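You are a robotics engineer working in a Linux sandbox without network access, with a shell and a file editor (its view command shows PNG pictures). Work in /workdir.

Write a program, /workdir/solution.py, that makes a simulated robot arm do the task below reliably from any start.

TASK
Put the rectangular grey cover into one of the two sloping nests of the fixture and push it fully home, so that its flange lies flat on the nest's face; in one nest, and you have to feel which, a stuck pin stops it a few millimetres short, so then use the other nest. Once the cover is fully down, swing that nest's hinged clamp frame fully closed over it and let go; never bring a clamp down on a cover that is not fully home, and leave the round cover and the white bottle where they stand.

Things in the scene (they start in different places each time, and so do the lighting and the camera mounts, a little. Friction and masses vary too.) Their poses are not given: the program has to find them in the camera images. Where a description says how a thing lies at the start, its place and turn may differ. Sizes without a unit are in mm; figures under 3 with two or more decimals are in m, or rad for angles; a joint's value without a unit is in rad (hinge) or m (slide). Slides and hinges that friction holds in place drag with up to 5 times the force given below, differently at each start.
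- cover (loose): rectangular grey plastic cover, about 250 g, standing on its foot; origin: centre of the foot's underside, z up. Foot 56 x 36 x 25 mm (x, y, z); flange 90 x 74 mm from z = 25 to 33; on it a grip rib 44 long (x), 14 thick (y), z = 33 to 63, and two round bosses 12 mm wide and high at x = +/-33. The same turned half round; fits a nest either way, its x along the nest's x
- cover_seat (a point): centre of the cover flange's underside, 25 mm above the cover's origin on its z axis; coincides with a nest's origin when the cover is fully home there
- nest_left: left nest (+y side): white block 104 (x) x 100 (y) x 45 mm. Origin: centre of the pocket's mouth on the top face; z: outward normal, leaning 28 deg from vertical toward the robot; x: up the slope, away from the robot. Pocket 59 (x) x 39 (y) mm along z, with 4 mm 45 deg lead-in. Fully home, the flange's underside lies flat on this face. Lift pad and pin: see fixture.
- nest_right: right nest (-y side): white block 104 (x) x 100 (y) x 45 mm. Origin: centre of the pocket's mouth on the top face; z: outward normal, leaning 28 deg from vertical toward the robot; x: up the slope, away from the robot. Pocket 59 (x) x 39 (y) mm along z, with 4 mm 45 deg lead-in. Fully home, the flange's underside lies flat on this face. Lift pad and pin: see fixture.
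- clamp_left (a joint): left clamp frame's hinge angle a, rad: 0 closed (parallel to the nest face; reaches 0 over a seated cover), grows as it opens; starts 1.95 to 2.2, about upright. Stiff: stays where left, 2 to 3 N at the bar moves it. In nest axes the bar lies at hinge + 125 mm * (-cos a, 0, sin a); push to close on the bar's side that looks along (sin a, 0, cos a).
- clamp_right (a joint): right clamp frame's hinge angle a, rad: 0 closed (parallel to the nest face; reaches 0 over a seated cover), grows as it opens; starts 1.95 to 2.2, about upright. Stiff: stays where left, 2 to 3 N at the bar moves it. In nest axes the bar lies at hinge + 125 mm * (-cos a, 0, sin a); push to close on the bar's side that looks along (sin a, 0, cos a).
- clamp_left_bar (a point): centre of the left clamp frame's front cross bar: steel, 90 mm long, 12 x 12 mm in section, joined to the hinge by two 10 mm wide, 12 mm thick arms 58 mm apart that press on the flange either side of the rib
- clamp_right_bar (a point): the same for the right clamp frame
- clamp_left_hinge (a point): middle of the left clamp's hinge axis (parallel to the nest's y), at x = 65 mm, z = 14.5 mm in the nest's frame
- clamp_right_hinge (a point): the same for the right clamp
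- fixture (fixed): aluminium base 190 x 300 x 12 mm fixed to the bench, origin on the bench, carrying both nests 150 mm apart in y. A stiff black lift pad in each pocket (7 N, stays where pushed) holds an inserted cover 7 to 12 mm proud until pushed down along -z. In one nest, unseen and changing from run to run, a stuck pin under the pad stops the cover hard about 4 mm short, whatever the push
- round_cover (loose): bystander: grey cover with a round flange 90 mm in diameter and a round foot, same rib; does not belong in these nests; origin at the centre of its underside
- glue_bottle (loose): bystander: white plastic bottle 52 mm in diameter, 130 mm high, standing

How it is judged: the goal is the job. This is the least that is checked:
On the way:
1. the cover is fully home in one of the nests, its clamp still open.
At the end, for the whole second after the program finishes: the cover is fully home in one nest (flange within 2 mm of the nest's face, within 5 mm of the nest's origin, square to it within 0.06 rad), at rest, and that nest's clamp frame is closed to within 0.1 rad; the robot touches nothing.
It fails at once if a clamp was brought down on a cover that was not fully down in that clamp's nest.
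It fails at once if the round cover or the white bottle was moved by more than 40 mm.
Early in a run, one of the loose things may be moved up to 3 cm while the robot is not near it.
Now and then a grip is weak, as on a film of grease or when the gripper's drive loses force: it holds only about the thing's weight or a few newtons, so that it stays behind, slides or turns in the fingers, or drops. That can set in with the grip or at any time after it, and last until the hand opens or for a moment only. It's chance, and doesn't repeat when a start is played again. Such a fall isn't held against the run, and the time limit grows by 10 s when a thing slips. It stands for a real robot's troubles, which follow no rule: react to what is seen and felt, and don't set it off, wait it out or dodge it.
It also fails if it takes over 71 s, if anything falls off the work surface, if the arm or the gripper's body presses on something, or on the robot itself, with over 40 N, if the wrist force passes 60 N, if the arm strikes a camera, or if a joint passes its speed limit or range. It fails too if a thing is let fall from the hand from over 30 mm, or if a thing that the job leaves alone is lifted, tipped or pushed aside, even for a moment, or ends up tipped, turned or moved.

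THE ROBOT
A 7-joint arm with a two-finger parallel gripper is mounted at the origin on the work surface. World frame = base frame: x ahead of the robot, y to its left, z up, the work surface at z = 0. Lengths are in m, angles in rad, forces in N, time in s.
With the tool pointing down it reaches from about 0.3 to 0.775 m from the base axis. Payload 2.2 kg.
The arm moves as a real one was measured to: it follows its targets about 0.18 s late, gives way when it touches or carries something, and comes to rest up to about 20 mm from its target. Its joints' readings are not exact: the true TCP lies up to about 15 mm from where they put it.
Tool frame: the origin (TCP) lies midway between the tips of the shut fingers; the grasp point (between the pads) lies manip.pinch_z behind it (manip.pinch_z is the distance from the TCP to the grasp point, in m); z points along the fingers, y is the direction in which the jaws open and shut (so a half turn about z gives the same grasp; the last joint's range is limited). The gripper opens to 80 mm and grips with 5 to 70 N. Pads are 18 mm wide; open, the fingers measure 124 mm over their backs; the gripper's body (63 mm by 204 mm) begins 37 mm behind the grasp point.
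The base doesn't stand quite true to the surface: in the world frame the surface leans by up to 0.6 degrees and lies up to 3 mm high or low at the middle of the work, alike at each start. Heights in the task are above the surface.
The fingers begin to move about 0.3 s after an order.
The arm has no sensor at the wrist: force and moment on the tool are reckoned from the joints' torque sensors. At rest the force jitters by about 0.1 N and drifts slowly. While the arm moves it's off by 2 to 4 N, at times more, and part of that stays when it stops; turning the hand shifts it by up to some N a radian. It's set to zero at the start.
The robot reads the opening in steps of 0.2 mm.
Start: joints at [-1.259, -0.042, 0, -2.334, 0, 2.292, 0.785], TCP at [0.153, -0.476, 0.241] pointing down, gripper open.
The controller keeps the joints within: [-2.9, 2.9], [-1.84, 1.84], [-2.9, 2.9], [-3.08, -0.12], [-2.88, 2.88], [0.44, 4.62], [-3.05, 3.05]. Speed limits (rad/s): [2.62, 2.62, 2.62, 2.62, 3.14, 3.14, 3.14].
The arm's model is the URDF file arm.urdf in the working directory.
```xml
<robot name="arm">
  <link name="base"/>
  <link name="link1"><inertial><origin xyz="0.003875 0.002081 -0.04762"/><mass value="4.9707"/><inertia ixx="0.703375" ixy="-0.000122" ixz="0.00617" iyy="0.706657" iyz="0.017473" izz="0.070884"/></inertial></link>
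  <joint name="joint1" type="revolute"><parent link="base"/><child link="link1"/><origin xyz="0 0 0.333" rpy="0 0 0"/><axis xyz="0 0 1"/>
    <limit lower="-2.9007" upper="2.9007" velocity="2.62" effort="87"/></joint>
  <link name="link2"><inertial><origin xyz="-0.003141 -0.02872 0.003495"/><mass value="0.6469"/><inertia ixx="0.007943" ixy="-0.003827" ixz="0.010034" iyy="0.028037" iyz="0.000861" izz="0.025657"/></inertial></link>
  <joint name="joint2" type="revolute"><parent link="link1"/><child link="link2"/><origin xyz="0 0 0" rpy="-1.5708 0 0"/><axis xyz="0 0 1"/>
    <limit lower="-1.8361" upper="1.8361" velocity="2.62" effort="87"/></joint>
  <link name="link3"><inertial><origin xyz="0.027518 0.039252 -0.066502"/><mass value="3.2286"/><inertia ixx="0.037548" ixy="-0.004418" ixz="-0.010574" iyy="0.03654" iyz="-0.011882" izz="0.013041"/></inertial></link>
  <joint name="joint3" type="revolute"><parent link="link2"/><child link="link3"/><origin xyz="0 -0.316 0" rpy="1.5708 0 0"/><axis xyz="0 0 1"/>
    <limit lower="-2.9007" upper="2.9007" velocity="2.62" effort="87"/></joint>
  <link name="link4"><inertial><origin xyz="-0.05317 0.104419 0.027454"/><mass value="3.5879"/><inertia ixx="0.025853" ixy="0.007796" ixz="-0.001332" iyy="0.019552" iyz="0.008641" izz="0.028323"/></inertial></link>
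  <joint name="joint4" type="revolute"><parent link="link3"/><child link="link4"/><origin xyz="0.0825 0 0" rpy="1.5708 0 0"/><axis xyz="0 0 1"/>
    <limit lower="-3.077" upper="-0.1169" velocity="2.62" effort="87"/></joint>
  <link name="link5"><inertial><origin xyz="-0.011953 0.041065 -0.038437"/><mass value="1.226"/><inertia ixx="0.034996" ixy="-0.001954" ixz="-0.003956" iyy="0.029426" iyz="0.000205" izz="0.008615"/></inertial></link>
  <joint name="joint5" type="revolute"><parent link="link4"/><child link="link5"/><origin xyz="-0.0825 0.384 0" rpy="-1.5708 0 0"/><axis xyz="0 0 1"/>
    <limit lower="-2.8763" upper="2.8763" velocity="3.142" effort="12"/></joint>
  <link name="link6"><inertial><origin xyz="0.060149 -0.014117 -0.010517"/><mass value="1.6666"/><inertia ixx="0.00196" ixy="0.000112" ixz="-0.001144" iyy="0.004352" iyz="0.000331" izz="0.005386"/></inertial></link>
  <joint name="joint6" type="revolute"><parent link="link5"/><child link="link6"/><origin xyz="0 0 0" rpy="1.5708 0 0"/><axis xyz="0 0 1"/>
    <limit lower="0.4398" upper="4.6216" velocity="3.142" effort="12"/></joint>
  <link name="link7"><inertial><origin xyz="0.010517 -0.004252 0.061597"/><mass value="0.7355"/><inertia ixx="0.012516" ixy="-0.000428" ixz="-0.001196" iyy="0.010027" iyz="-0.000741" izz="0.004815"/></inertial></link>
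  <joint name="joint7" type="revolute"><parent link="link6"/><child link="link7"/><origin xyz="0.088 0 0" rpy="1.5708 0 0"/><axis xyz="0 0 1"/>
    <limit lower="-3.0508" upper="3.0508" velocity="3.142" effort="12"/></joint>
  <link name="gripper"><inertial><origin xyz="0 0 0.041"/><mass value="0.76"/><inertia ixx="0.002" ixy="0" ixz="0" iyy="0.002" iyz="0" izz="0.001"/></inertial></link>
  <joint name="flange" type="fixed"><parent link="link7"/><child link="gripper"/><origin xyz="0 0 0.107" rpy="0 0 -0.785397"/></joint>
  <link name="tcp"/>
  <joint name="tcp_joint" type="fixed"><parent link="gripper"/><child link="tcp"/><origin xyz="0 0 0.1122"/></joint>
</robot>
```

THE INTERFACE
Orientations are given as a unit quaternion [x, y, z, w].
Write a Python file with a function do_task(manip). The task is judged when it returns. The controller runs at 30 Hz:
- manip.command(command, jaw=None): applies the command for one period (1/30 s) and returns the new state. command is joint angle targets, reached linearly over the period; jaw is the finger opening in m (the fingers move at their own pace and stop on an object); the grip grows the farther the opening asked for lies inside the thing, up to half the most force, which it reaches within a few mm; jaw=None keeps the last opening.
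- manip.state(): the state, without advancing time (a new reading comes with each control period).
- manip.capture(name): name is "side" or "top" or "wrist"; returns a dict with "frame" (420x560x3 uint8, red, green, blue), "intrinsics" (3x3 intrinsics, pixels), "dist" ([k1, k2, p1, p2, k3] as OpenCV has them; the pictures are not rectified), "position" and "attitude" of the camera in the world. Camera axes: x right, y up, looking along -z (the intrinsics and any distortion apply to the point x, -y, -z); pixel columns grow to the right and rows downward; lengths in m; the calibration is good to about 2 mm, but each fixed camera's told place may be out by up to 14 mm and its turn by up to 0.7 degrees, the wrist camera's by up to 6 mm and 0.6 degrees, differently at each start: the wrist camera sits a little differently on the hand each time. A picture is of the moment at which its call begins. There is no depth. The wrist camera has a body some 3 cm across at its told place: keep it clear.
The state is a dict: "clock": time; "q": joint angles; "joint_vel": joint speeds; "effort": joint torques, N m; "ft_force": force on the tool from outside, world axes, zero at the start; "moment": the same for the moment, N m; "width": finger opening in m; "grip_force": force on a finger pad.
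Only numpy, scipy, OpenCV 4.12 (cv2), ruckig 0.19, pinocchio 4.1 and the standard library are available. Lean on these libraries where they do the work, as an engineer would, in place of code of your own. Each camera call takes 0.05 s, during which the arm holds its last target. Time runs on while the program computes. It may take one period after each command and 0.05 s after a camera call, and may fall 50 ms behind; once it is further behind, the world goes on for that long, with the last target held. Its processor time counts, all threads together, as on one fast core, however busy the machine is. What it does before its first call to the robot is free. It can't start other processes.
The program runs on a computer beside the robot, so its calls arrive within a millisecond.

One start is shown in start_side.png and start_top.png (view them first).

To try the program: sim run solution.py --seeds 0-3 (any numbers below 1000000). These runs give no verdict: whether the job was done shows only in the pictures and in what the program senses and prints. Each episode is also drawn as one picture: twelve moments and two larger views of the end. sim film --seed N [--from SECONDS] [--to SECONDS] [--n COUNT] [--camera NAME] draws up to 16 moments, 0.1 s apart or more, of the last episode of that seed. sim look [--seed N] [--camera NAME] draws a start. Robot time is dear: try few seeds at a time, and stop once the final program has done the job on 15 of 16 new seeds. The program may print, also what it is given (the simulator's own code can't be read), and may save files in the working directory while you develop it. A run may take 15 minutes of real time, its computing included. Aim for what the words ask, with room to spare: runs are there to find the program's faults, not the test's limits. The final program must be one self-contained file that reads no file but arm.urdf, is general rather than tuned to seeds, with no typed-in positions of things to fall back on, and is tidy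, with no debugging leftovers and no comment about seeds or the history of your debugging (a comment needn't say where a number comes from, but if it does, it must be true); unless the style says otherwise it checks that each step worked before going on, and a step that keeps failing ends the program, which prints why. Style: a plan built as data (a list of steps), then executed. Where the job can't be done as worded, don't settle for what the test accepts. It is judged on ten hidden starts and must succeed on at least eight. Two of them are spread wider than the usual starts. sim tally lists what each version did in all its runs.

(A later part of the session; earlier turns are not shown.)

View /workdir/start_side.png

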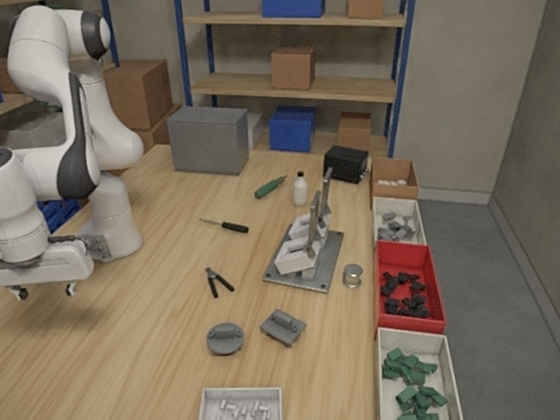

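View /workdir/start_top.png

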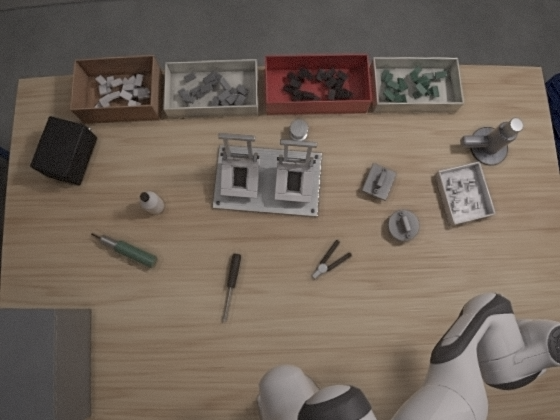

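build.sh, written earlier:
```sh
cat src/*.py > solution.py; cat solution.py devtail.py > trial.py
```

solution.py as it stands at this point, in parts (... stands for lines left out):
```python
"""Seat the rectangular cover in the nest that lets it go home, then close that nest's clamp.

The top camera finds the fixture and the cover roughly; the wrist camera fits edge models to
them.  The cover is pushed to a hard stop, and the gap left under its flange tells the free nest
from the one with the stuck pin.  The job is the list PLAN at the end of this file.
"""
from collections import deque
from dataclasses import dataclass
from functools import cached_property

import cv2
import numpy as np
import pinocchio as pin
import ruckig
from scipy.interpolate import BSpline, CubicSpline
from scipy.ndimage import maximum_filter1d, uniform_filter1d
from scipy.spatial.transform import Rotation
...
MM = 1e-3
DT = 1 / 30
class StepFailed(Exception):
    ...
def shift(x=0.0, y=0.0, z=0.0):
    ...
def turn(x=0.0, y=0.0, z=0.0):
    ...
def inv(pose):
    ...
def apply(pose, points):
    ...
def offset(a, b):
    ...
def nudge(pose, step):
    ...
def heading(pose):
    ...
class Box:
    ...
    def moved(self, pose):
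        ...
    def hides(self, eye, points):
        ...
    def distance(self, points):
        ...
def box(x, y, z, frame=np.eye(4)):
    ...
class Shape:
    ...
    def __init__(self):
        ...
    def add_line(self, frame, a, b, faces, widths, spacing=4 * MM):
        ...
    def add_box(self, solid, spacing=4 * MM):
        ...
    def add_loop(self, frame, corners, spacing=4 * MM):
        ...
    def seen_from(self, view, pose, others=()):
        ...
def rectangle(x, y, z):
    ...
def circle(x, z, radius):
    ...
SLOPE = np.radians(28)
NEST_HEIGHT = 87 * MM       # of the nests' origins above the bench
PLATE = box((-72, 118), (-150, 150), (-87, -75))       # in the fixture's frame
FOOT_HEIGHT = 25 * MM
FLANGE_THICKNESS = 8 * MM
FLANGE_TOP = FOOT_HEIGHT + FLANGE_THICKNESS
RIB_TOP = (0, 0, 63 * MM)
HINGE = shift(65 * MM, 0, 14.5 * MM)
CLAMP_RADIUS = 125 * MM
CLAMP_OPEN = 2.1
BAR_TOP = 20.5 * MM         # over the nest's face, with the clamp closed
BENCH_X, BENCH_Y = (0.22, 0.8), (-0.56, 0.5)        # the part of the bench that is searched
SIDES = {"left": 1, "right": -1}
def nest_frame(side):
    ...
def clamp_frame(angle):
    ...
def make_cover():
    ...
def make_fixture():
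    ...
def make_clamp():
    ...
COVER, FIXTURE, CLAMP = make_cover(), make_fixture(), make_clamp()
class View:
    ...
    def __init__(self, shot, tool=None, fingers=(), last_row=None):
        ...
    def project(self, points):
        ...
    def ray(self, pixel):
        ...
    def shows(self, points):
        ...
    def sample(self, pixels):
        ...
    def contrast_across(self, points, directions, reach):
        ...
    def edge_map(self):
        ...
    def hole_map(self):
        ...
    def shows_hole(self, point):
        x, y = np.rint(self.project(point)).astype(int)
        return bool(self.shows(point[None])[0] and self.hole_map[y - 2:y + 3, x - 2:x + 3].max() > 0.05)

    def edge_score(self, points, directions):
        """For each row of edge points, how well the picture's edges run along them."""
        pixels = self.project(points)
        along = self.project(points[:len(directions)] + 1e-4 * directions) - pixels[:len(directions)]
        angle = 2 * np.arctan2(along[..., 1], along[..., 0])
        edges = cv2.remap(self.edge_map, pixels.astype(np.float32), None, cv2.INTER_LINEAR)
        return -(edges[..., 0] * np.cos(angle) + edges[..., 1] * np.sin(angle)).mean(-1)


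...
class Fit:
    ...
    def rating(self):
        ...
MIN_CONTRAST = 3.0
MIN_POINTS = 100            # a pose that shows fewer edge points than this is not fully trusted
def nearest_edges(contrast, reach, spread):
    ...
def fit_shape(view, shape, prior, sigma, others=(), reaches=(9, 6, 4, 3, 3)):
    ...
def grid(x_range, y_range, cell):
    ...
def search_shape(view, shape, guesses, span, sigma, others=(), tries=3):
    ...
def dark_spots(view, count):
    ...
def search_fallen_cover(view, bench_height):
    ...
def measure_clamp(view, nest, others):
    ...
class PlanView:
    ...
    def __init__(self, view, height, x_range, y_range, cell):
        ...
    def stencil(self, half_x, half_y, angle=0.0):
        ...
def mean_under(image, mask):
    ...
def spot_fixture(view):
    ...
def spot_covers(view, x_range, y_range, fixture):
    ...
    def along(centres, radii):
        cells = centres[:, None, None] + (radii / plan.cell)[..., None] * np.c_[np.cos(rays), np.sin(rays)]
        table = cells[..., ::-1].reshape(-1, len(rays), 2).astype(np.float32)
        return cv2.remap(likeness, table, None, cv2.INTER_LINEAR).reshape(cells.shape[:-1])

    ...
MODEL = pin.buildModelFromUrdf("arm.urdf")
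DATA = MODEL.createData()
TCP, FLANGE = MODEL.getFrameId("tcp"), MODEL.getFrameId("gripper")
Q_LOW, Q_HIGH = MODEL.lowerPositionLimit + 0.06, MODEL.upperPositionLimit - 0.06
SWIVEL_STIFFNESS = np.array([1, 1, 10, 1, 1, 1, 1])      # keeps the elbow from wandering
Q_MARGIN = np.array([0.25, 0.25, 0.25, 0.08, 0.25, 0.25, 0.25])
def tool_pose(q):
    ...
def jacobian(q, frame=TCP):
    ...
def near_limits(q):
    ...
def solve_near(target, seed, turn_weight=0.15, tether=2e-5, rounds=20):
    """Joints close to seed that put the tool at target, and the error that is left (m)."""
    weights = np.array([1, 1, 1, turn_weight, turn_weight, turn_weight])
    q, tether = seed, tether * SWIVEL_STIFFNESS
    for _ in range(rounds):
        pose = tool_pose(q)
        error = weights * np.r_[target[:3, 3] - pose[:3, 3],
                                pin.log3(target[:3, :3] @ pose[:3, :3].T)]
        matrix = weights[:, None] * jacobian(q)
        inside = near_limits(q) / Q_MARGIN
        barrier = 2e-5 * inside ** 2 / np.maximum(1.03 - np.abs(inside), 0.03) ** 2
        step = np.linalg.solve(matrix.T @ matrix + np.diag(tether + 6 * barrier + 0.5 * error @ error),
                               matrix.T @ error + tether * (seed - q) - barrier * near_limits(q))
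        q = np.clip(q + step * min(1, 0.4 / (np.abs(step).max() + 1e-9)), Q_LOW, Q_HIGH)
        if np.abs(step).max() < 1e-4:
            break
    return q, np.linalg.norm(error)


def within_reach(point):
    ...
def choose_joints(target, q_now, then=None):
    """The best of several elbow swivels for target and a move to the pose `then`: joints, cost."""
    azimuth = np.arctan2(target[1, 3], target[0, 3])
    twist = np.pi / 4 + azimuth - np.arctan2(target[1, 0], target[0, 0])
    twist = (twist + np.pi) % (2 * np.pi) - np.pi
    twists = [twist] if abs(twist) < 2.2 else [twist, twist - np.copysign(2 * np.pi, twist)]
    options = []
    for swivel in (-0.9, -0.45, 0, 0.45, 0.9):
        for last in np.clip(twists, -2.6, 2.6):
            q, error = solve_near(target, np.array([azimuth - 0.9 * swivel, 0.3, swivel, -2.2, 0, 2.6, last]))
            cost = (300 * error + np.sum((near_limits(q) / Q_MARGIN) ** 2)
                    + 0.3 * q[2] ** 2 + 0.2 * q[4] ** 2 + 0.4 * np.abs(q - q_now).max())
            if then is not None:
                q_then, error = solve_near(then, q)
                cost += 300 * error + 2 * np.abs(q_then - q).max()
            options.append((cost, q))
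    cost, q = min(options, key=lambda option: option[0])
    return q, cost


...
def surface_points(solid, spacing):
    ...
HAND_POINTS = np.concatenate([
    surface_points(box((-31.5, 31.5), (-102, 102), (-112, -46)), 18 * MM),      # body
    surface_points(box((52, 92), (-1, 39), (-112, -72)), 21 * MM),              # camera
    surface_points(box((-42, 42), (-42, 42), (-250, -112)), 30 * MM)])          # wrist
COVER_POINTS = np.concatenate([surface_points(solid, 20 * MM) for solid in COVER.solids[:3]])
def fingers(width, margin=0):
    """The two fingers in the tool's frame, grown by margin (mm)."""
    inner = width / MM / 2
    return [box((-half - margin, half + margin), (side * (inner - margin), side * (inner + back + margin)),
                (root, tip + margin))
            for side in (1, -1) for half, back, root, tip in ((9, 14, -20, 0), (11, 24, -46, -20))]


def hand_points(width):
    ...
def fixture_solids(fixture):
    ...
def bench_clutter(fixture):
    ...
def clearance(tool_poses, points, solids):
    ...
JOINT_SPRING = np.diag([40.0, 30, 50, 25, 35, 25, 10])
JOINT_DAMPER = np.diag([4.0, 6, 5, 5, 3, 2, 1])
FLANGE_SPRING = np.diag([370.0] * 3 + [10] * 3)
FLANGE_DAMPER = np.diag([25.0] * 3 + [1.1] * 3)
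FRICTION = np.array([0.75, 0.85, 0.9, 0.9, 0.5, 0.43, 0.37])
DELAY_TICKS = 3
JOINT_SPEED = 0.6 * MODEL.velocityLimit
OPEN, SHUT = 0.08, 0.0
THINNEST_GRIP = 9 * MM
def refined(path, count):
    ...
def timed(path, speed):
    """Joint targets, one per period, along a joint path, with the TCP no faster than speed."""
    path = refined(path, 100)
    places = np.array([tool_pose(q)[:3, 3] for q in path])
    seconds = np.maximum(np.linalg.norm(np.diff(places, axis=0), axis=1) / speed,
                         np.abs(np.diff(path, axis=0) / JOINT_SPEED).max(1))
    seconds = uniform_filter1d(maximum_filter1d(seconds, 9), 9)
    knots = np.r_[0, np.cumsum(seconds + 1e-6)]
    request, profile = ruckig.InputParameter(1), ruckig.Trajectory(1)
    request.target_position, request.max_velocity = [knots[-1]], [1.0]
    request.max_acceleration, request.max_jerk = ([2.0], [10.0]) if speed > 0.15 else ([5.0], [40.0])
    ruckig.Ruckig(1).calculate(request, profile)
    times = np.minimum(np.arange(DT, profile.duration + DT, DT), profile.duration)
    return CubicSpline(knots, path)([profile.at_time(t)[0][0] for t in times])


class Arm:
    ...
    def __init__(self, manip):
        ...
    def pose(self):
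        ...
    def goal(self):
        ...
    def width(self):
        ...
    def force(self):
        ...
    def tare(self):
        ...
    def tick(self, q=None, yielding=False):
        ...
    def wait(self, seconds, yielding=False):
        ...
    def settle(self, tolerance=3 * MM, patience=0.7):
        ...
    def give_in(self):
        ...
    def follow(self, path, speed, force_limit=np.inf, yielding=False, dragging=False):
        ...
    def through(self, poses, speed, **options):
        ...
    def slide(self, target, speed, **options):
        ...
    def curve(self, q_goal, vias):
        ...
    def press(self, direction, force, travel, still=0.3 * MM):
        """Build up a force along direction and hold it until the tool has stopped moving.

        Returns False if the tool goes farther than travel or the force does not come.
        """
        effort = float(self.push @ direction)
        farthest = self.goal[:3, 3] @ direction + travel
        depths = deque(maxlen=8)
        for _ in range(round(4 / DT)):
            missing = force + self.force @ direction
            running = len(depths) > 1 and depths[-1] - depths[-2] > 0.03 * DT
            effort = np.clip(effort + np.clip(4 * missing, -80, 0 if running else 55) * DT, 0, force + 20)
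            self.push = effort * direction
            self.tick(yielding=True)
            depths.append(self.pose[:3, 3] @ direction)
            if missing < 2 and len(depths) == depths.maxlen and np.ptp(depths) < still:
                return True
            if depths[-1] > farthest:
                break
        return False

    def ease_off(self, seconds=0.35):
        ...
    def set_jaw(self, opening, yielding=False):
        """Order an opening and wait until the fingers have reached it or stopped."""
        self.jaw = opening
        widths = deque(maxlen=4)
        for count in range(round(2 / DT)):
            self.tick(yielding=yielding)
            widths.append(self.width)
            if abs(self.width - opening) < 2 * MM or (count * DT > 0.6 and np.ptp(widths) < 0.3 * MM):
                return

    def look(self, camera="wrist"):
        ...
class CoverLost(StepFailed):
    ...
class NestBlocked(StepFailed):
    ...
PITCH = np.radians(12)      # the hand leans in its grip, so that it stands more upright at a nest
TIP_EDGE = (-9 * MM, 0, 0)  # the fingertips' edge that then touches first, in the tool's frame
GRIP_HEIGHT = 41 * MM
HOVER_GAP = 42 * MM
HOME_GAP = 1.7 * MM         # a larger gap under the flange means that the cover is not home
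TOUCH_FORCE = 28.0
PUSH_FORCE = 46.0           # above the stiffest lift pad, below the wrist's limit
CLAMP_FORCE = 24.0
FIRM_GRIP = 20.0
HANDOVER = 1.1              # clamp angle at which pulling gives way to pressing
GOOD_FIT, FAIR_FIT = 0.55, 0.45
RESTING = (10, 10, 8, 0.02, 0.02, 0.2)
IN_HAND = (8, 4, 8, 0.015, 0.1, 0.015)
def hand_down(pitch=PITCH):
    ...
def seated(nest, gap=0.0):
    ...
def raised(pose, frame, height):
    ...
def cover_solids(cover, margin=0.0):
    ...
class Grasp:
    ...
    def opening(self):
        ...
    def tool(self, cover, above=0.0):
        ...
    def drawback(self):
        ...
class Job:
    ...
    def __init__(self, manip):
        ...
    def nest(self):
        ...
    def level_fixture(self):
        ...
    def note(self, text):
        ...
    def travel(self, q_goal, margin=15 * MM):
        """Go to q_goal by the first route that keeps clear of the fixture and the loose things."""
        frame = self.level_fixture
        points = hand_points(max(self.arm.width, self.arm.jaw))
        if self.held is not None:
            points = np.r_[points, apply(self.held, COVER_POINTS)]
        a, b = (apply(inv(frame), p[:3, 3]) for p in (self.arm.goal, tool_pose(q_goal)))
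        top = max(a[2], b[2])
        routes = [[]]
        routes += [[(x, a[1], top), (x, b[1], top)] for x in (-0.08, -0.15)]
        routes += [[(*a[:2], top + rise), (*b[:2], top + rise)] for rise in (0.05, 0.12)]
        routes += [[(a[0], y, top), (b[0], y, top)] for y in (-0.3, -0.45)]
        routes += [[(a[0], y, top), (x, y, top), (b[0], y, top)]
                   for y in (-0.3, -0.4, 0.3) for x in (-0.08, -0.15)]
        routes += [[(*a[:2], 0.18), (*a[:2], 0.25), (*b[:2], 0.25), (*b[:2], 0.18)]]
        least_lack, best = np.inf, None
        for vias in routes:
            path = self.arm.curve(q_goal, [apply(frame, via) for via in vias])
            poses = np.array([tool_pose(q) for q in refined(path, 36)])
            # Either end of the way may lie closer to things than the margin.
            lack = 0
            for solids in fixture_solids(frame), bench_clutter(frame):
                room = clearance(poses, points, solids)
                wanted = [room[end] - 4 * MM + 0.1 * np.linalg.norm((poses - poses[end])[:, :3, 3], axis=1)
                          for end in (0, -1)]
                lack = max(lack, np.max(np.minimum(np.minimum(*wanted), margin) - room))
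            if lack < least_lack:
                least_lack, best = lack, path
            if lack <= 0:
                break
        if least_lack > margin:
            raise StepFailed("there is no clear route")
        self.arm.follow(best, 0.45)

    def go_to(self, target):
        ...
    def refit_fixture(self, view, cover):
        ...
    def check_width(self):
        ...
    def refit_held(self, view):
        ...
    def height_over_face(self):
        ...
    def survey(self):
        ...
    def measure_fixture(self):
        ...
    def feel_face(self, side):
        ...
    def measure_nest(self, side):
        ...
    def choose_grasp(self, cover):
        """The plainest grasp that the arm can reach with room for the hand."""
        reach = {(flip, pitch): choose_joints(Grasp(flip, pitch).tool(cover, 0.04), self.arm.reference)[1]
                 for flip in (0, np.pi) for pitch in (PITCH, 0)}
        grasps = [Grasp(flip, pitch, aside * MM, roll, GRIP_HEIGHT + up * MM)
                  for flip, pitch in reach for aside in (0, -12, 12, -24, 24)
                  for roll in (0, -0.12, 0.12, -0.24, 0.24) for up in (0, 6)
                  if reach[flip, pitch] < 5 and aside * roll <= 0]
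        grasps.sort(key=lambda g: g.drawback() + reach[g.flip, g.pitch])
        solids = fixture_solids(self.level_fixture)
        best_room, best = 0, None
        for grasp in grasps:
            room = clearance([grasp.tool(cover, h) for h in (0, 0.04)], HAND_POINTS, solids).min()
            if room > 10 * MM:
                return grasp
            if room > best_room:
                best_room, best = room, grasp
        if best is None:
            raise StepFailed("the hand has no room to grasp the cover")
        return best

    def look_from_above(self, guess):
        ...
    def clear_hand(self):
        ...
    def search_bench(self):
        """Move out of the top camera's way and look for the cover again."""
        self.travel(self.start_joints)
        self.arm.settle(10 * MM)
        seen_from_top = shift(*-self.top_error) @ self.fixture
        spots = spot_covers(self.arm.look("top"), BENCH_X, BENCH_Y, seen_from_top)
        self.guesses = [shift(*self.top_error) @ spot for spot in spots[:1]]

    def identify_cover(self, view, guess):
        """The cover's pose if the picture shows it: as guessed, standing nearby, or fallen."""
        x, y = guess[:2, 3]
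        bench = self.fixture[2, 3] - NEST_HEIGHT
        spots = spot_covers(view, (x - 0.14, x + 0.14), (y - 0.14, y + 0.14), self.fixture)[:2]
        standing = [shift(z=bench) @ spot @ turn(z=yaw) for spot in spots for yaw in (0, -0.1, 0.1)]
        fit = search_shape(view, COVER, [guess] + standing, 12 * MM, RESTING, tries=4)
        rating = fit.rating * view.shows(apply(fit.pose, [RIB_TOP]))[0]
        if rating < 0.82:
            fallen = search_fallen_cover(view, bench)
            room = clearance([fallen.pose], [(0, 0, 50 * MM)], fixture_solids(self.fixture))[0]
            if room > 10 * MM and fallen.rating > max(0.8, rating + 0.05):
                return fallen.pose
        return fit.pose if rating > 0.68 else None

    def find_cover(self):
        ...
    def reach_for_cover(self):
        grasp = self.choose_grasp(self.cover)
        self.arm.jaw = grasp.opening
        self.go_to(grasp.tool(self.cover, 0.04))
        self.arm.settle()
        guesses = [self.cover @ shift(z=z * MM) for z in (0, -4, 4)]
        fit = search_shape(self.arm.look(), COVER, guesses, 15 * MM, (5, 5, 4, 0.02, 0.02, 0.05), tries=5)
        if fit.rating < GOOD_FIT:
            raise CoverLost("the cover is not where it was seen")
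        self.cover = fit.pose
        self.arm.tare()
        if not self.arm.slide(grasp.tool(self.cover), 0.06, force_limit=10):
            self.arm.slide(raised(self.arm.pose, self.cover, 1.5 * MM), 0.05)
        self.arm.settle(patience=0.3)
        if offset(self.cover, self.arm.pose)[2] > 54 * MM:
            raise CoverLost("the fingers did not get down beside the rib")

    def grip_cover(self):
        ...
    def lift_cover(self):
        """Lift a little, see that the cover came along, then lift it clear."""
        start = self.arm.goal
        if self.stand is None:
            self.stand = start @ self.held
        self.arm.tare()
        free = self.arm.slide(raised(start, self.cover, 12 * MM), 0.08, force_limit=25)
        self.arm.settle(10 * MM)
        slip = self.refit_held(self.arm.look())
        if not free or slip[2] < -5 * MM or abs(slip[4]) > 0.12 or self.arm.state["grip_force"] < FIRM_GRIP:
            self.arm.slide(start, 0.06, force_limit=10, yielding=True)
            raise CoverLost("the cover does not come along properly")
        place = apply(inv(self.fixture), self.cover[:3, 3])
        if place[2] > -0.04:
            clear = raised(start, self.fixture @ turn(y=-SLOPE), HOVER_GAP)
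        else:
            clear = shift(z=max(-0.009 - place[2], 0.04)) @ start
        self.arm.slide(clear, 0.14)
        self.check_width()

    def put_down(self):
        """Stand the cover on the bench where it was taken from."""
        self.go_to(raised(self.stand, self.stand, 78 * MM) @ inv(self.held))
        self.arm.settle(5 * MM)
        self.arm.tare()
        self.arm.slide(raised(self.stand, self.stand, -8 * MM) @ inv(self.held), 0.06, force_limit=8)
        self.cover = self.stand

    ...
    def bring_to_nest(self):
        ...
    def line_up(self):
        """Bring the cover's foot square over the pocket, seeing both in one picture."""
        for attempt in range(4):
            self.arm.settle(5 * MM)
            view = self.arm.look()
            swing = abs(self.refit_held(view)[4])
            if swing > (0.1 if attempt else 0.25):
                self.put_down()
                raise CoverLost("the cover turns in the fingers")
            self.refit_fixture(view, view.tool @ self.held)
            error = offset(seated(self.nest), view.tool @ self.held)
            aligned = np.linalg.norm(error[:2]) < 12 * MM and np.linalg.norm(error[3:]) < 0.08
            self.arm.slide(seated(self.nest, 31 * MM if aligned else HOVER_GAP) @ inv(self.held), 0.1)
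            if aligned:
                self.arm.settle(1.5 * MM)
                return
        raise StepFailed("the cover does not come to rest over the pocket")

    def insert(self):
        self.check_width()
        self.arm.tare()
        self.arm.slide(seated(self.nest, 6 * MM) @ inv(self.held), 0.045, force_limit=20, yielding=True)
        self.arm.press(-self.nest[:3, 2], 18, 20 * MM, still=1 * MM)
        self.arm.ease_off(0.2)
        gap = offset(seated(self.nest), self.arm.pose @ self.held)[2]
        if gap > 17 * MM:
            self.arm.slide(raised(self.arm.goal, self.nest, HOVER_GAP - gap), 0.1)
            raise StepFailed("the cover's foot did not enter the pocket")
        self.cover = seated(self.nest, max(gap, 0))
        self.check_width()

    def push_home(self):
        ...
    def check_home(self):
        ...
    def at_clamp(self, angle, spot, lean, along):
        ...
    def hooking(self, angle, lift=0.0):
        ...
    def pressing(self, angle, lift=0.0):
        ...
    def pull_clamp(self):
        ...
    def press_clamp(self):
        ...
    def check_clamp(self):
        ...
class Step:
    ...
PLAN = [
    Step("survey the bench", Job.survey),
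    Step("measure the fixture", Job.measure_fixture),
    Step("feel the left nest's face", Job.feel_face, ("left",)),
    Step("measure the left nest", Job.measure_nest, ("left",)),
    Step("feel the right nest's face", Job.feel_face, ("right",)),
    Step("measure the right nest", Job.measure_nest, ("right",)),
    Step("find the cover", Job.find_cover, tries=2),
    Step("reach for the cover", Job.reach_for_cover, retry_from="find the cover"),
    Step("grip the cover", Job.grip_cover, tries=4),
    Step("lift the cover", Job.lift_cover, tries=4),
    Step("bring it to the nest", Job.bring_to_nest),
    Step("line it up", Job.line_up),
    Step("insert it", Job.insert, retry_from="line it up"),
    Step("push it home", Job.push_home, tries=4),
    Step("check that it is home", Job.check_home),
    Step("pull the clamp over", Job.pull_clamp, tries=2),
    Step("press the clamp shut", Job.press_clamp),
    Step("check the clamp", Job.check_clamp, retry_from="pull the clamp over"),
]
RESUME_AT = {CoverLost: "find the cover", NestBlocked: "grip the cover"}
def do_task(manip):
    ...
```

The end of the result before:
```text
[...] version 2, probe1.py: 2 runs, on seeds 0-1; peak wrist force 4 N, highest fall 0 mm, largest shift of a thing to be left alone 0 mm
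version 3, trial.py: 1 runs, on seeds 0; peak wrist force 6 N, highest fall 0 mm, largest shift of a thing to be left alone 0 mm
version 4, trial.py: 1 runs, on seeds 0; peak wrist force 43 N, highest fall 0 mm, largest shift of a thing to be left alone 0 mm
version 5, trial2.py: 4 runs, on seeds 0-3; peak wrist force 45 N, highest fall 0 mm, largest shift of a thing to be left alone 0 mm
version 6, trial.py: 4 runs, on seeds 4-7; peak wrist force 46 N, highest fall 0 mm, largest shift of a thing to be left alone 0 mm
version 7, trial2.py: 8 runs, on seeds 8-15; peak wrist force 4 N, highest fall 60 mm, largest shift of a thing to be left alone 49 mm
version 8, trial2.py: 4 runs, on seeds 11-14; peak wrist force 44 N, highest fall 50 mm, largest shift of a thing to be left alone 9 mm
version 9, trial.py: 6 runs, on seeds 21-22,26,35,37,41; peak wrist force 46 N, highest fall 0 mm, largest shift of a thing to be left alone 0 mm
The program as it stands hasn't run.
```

```bash
cd /workdir && grep -n "def identify_cover" -A28 solution.py; awk 'length>100{print FILENAME":"FNR": "length}' src/*.py; python -m pyflakes solution.py 2>&1 | head; python - <<'E'
import re,ast
s=open('solution.py').read()
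t=ast.parse(s)
names=set()
for n in ast.walk(t):
    if isinstance(n,(ast.FunctionDef,ast.ClassDef)): names.add(n.name)
    if isinstance(n,ast.Name) and isinstance(n.ctx,ast.Store): names.add(n.id)
    if isinstance(n,ast.Attribute) and isinstance(n.ctx,ast.Store): names.add(n.attr)
for n in sorted(names):
    if len(re.findall(r'\b'+n+r'\b',s))<2: print(n)
E
cat mock.py
```

```text
1127:    def identify_cover(self, view, guess):
1128-        """The cover's pose if the picture shows it: as guessed, standing nearby, or fallen."""
1129-        x, y = guess[:2, 3]
1130-        bench = self.fixture[2, 3] - NEST_HEIGHT
1131-        spots = spot_covers(view, (x - 0.14, x + 0.14), (y - 0.14, y + 0.14), self.fixture)[:2]
1132-        standing = [shift(z=bench) @ spot @ turn(z=yaw) for spot in spots for yaw in (0, -0.1, 0.1)]
1133-        fit = search_shape(view, COVER, [guess] + standing, 12 * MM, RESTING, tries=4)
1134-        rating = fit.rating * view.shows(apply(fit.pose, [RIB_TOP]))[0]
1135-        if rating < 0.82:
1136-            fallen = search_fallen_cover(view, bench)
1137-            room = clearance([fallen.pose], [(0, 0, 50 * MM)], fixture_solids(self.fixture))[0]
1138-            if room > 10 * MM and fallen.rating > max(0.8, rating + 0.05):
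1139-                return fallen.pose
1140-        return fit.pose if rating > 0.68 else None
1141-
1142-    def find_cover(self):
1143-        if self.cover is not None:
1144-            self.clear_hand()
1145-        if not self.guesses:
1146-            self.search_bench()
1147-        while self.guesses and self.cover is None:
1148-            guess = self.guesses.pop(0)
1149-            self.cover = self.identify_cover(self.look_from_above(guess), guess)
1150-        if self.cover is None:
1151-            raise StepFailed("the cover is nowhere to be seen with its rib up")
1152-
1153-    def reach_for_cover(self):
1154-        grasp = self.choose_grasp(self.cover)
1155-        self.arm.jaw = grasp.opening
src/b_vision.py:227: 104
src/b_vision.py:232: 101
src/b_vision.py:431: 107
src/c_arm.py:36: 103
src/c_arm.py:59: 110
src/c_arm.py:88: 107
src/c_arm.py:151: 101
src/c_arm.py:293: 106
src/c_arm.py:318: 102
src/d_task.py:123: 107
src/d_task.py:223: 106
src/d_task.py:317: 106
src/d_task.py:351: 108
src/d_task.py:367: 101
src/d_task.py:390: 102
src/d_task.py:399: 104
do_task
max_acceleration
max_jerk
max_velocity
target_position
import glob,sys,io,contextlib
for _p in sorted(glob.glob('src/*.py')): exec(open(_p).read())
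np.set_printoptions(precision=2,suppress=True,linewidth=170)
DEV=DEV2=DEV3=DEV4=lambda *a:None
class M:
    def __init__(s): s.s=dict(clock=0,q=np.array([-1.259,-.042,0,-2.334,0,2.292,.785]),ft_force=np.zeros(3),width=.08,grip_force=35)
    def state(s): return s.s
    def command(s,q,jaw):
        a=W['job'].arm; j=W['job']; T=tool_pose(a.reference); w=s.s['width']; w+=np.clip(jaw-w,-.0033,.0033)
        if W['step'] in ('grip the cover','lift the cover','bring it to the nest','line it up','insert it'): w=max(w,.014)
        F=np.zeros(3); N=W['F']@nest_frame(j.side); z=apply(inv(N),T[:3,3])[2]
        if (W['step'].startswith('feel') and z<.002 and abs(apply(inv(N),T[:3,3])[0])<.02) or (W['step']=='push it home' and z<.01): F=N[:3,2]*20
        W['v']=max(W['v'],(abs(a.reference-s.s['q'])/DT/MODEL.velocityLimit).max())
        lim=np.minimum(a.reference-MODEL.lowerPositionLimit,MODEL.upperPositionLimit-a.reference); W['lim']=min(W['lim'],(lim.min(),int(lim.argmin())+1,W['step']))
        W['n']+=1; W['q3']=max(W.get('q3',0),abs(a.reference[2])); W['hi']=max(W.get('hi',0),T[2,3] if 'bring' in W['step'] else 0)
        if W['n']%3==0:
            S=fixture_solids(W['F'])
            if 'clamp' in W['step']: del S[4 if j.side=='left' else 7]
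            W['room']=min(W['room'],(round(float(clearance([T],HAND_POINTS,S)[0])*1e3),W['step']))
        s.s=dict(s.s,clock=s.s['clock']+DT,q=a.reference,width=w,ft_force=F); return s.s
class V: pass
def look(self,c='wrist'): v=V(); v.tool=self.pose; return v
Arm.look=look
def _press(s,*a,**k):
    s.wait(.9); j=W['job']
    if W['step']=='insert it': W['rot']=max(W.get('rot',0),np.abs(offset(seated(j.nest),s.pose@j.held)[3:]).max())
    if W['step']=='push it home': W['dq']=max(W.get('dq',0),np.abs(s.reference-j.face_joints[j.side]).max())
    return True
Arm.press=_press

spot_fixture=lambda v:W['F']; spot_covers=lambda *a:[W['C']]
def search_shape(v,sh,g,*a,**k): return Fit(W['F'] if sh is FIXTURE else g[0],.9)
fit_shape=lambda v,sh,p,*a,**k:Fit(p,.9); cover_rating=lambda *a:1.; measure_clamp=lambda *a:0
Job.height_over_face=lambda s:.02 if 'clamp' in W['step'] else (.012 if s.side==W['pin'] else .008)
_i=Job.__init__
def init(s,m): _i(s,m); W['job']=s
Job.__init__=init
def note(s,t):
    if t[0]!=' ': W['step']=t
    elif 'mm' not in t and 'home in' not in t: W['msg'].append(W['step']+':'+t)
Job.note=note
_cg=Job.choose_grasp
def cg(s,c): g=_cg(s,c); W['g']=g; return g
Job.choose_grasp=cg
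a,b=map(int,sys.argv[1:3]); TT=[]
for seed in range(a,b):
    r=np.random.default_rng(seed)
    F=shift(r.uniform(.41,.68),r.uniform(-.13,.23),.087)@turn(z=r.uniform(-.4,.35))
    while True:
        C=shift(r.uniform(.33,.71),r.uniform(-.47,-.1),0)@turn(z=r.uniform(0,6.3))
        if PLATE.moved(F).distance(apply(C,np.array(rectangle(45,37,6)+[(45,0,6),(-45,0,6),(0,37,6),(0,-37,6)])*MM)).min()>.008 and np.hypot(*C[:2,3])<.77: break
    W=dict(F=F,C=C,pin=['left','right'][seed%4>0],v=0,lim=(9,),n=0,room=(999,),msg=[],step='',g=None); m=M()
    with contextlib.redirect_stdout(io.StringIO()): do_task(m)
    TT.append(m.s['clock']); g=W['g']
    if W['msg'] or W['room'][0]<9 or W['lim'][0]<.05 or m.s['clock']>48 or W['q3']>1.4 or W.get('rot',0)>.015 or W.get('dq',0)>.4 or W['hi']>.25 or W['v']>.63:
        print(seed,'F',F[:2,3],round(heading(F),2),'C',(inv(F)@C)[:2,3],C[:2,3],'t %.1f v %.2f'%(m.s['clock'],W['v']),'lim %.2f j%d %s'%W['lim'],W['room'],'q3 %.1f hi %.2f rot %.3f dq %.2f'%(W['q3'],W['hi'],W.get('rot',0),W.get('dq',0)),W['msg'][:1],g and (round(float(g.pitch),1),g.aside,g.roll,g.height))
print('time',np.percentile(TT,[50,90,100]))
```

```bash
cd /workdir && python - <<'E'
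def rep(f,a,b):
    s=open(f).read(); assert s.count(a)==1,(f,a); open(f,'w').write(s.replace(a,b))
v,c,d,h='src/b_vision.py','src/c_arm.py','src/d_task.py','src/a_head.py'
rep(v,"""        return bool(self.shows(point[None])[0] and self.hole_map[y - 2:y + 3, x - 2:x + 3].max() > 0.05)
""","""        patch = self.hole_map[y - 2:y + 3, x - 2:x + 3]
        return bool(self.shows(point[None])[0] and patch.max() > 0.05)
""")
rep(v,"""        along = self.project(points[:len(directions)] + 1e-4 * directions) - pixels[:len(directions)]
""","""        rows = len(directions)
        along = self.project(points[:rows] + 1e-4 * directions) - pixels[:rows]
""")
rep(v,"""        cells = centres[:, None, None] + (radii / plan.cell)[..., None] * np.c_[np.cos(rays), np.sin(rays)]
""","""        spokes = (radii / plan.cell)[..., None] * np.c_[np.cos(rays), np.sin(rays)]
        cells = centres[:, None, None] + spokes
""")
rep(c,"""        step = np.linalg.solve(matrix.T @ matrix + np.diag(tether + 6 * barrier + 0.5 * error @ error),
""","""        damping = np.diag(tether + 6 * barrier + 0.5 * error @ error)
        step = np.linalg.solve(matrix.T @ matrix + damping,
""")
rep(c,"""            q, error = solve_near(target, np.array([azimuth - 0.9 * swivel, 0.3, swivel, -2.2, 0, 2.6, last]))
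""","""            posture = np.array([azimuth - 0.9 * swivel, 0.3, swivel, -2.2, 0, 2.6, last])
            q, error = solve_near(target, posture)
""")
rep(c,"""    return [box((-half - margin, half + margin), (side * (inner - margin), side * (inner + back + margin)),
                (root, tip + margin))
""","""    return [box((-half - margin, half + margin),
                (side * (inner - margin), side * (inner + back + margin)), (root, tip + margin))
""")
rep(c,"""    request.max_acceleration, request.max_jerk = ([2.0], [10.0]) if speed > 0.15 else ([5.0], [40.0])
""","""    request.max_acceleration = [2.0 if speed > 0.15 else 5.0]
    request.max_jerk = [10.0 if speed > 0.15 else 40.0]
""")
rep(c,"""            effort = np.clip(effort + np.clip(4 * missing, -80, 0 if running else 55) * DT, 0, force + 20)
""","""            rate = np.clip(4 * missing, -80, 0 if running else 55)
            effort = np.clip(effort + rate * DT, 0, force + 20)
""")
rep(c,"""            if abs(self.width - opening) < 2 * MM or (count * DT > 0.6 and np.ptp(widths) < 0.3 * MM):
""","""            stopped = count * DT > 0.6 and np.ptp(widths) < 0.3 * MM
            if stopped or abs(self.width - opening) < 2 * MM:
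""")
rep(d,"""            lack = 0
            for solids in""","""            from_ends = [np.linalg.norm((poses - poses[end])[:, :3, 3], axis=1) for end in (0, -1)]
            lack = 0
            for solids in""")
rep(d,"""                wanted = [room[end] - 4 * MM + 0.1 * np.linalg.norm((poses - poses[end])[:, :3, 3], axis=1)
                          for end in (0, -1)]
""","""                wanted = [room[end] - 4 * MM + 0.1 * from_ends[end] for end in (0, -1)]
""")
rep(d,"""        reach = {(flip, pitch): choose_joints(Grasp(flip, pitch).tool(cover, 0.04), self.arm.reference)[1]
""","""        q_now = self.arm.reference
        reach = {(flip, pitch): choose_joints(Grasp(flip, pitch).tool(cover, 0.04), q_now)[1]
""")
rep(d,"""        fit = search_shape(self.arm.look(), COVER, guesses, 15 * MM, (5, 5, 4, 0.02, 0.02, 0.05), tries=5)
""","""        fit = search_shape(self.arm.look(), COVER, guesses, 15 * MM, (5, 5, 4, 0.02, 0.02, 0.05),
                           tries=5)
""")
rep(d,"""        if not free or slip[2] < -5 * MM or abs(slip[4]) > 0.12 or self.arm.state["grip_force"] < FIRM_GRIP:
""","""        slipped = slip[2] < -5 * MM or abs(slip[4]) > 0.12
        if slipped or not free or self.arm.state["grip_force"] < FIRM_GRIP:
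""")
rep(d,"""        self.arm.slide(raised(self.stand, self.stand, -8 * MM) @ inv(self.held), 0.06, force_limit=8)
""","""        self.arm.slide(self.stand @ shift(z=-8 * MM) @ inv(self.held), 0.06, force_limit=8)
""")
rep(d,"raised(self.stand, self.stand, 78 * MM) @","self.stand @ shift(z=78 * MM) @")
rep(d,"""            self.arm.slide(seated(self.nest, 31 * MM if aligned else HOVER_GAP) @ inv(self.held), 0.1)
""","""            gap = 31 * MM if aligned else HOVER_GAP
            self.arm.slide(seated(self.nest, gap) @ inv(self.held), 0.1)
""")
rep(d,"""        self.arm.slide(seated(self.nest, 6 * MM) @ inv(self.held), 0.045, force_limit=20, yielding=True)
""","""        target = seated(self.nest, 6 * MM) @ inv(self.held)
        self.arm.slide(target, 0.045, force_limit=20, yielding=True)
""")
rep(h,"""them.  The cover is pushed to a hard stop, and the gap left under its flange tells the free nest
from the one with the stuck pin.  The job is the list PLAN at the end of this file.
""","""them.  The fingertips first touch each empty nest's face, and later push on the cover's flange:
the difference in height is the gap under the flange, which tells the free nest from the one
with the stuck pin.  The job is the list PLAN at the end of this file.
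""")
E
sh build.sh; awk 'length>100{print FNR": "length}' solution.py
sed -i 's/^class V: pass/class V:\n    def shows(s,p): return np.ones(len(p),bool)/' mock.py; python mock.py 0 24 | tail -8
```

```text
2 F [ 0.48 -0.02] 0.21 C [-0.16 -0.2 ] [ 0.36 -0.25] t 43.4 v 0.60 lim 0.11 j7 bring it to the nest (13, "feel the left nest's face") q3 0.9 hi 0.14 rot 0.002 dq 0.41 [] (0.2, 0.0, 0, 0.041)
3 F [ 0.43 -0.04] 0.2 C [ 0.04 -0.41] [ 0.55 -0.44] t 48.5 v 0.60 lim 0.06 j7 bring it to the nest (13, "feel the left nest's face") q3 1.6 hi 0.14 rot 0.004 dq 0.29 [] (0.2, 0.0, 0, 0.041)
time [42.45 43.59 48.5 ]
```

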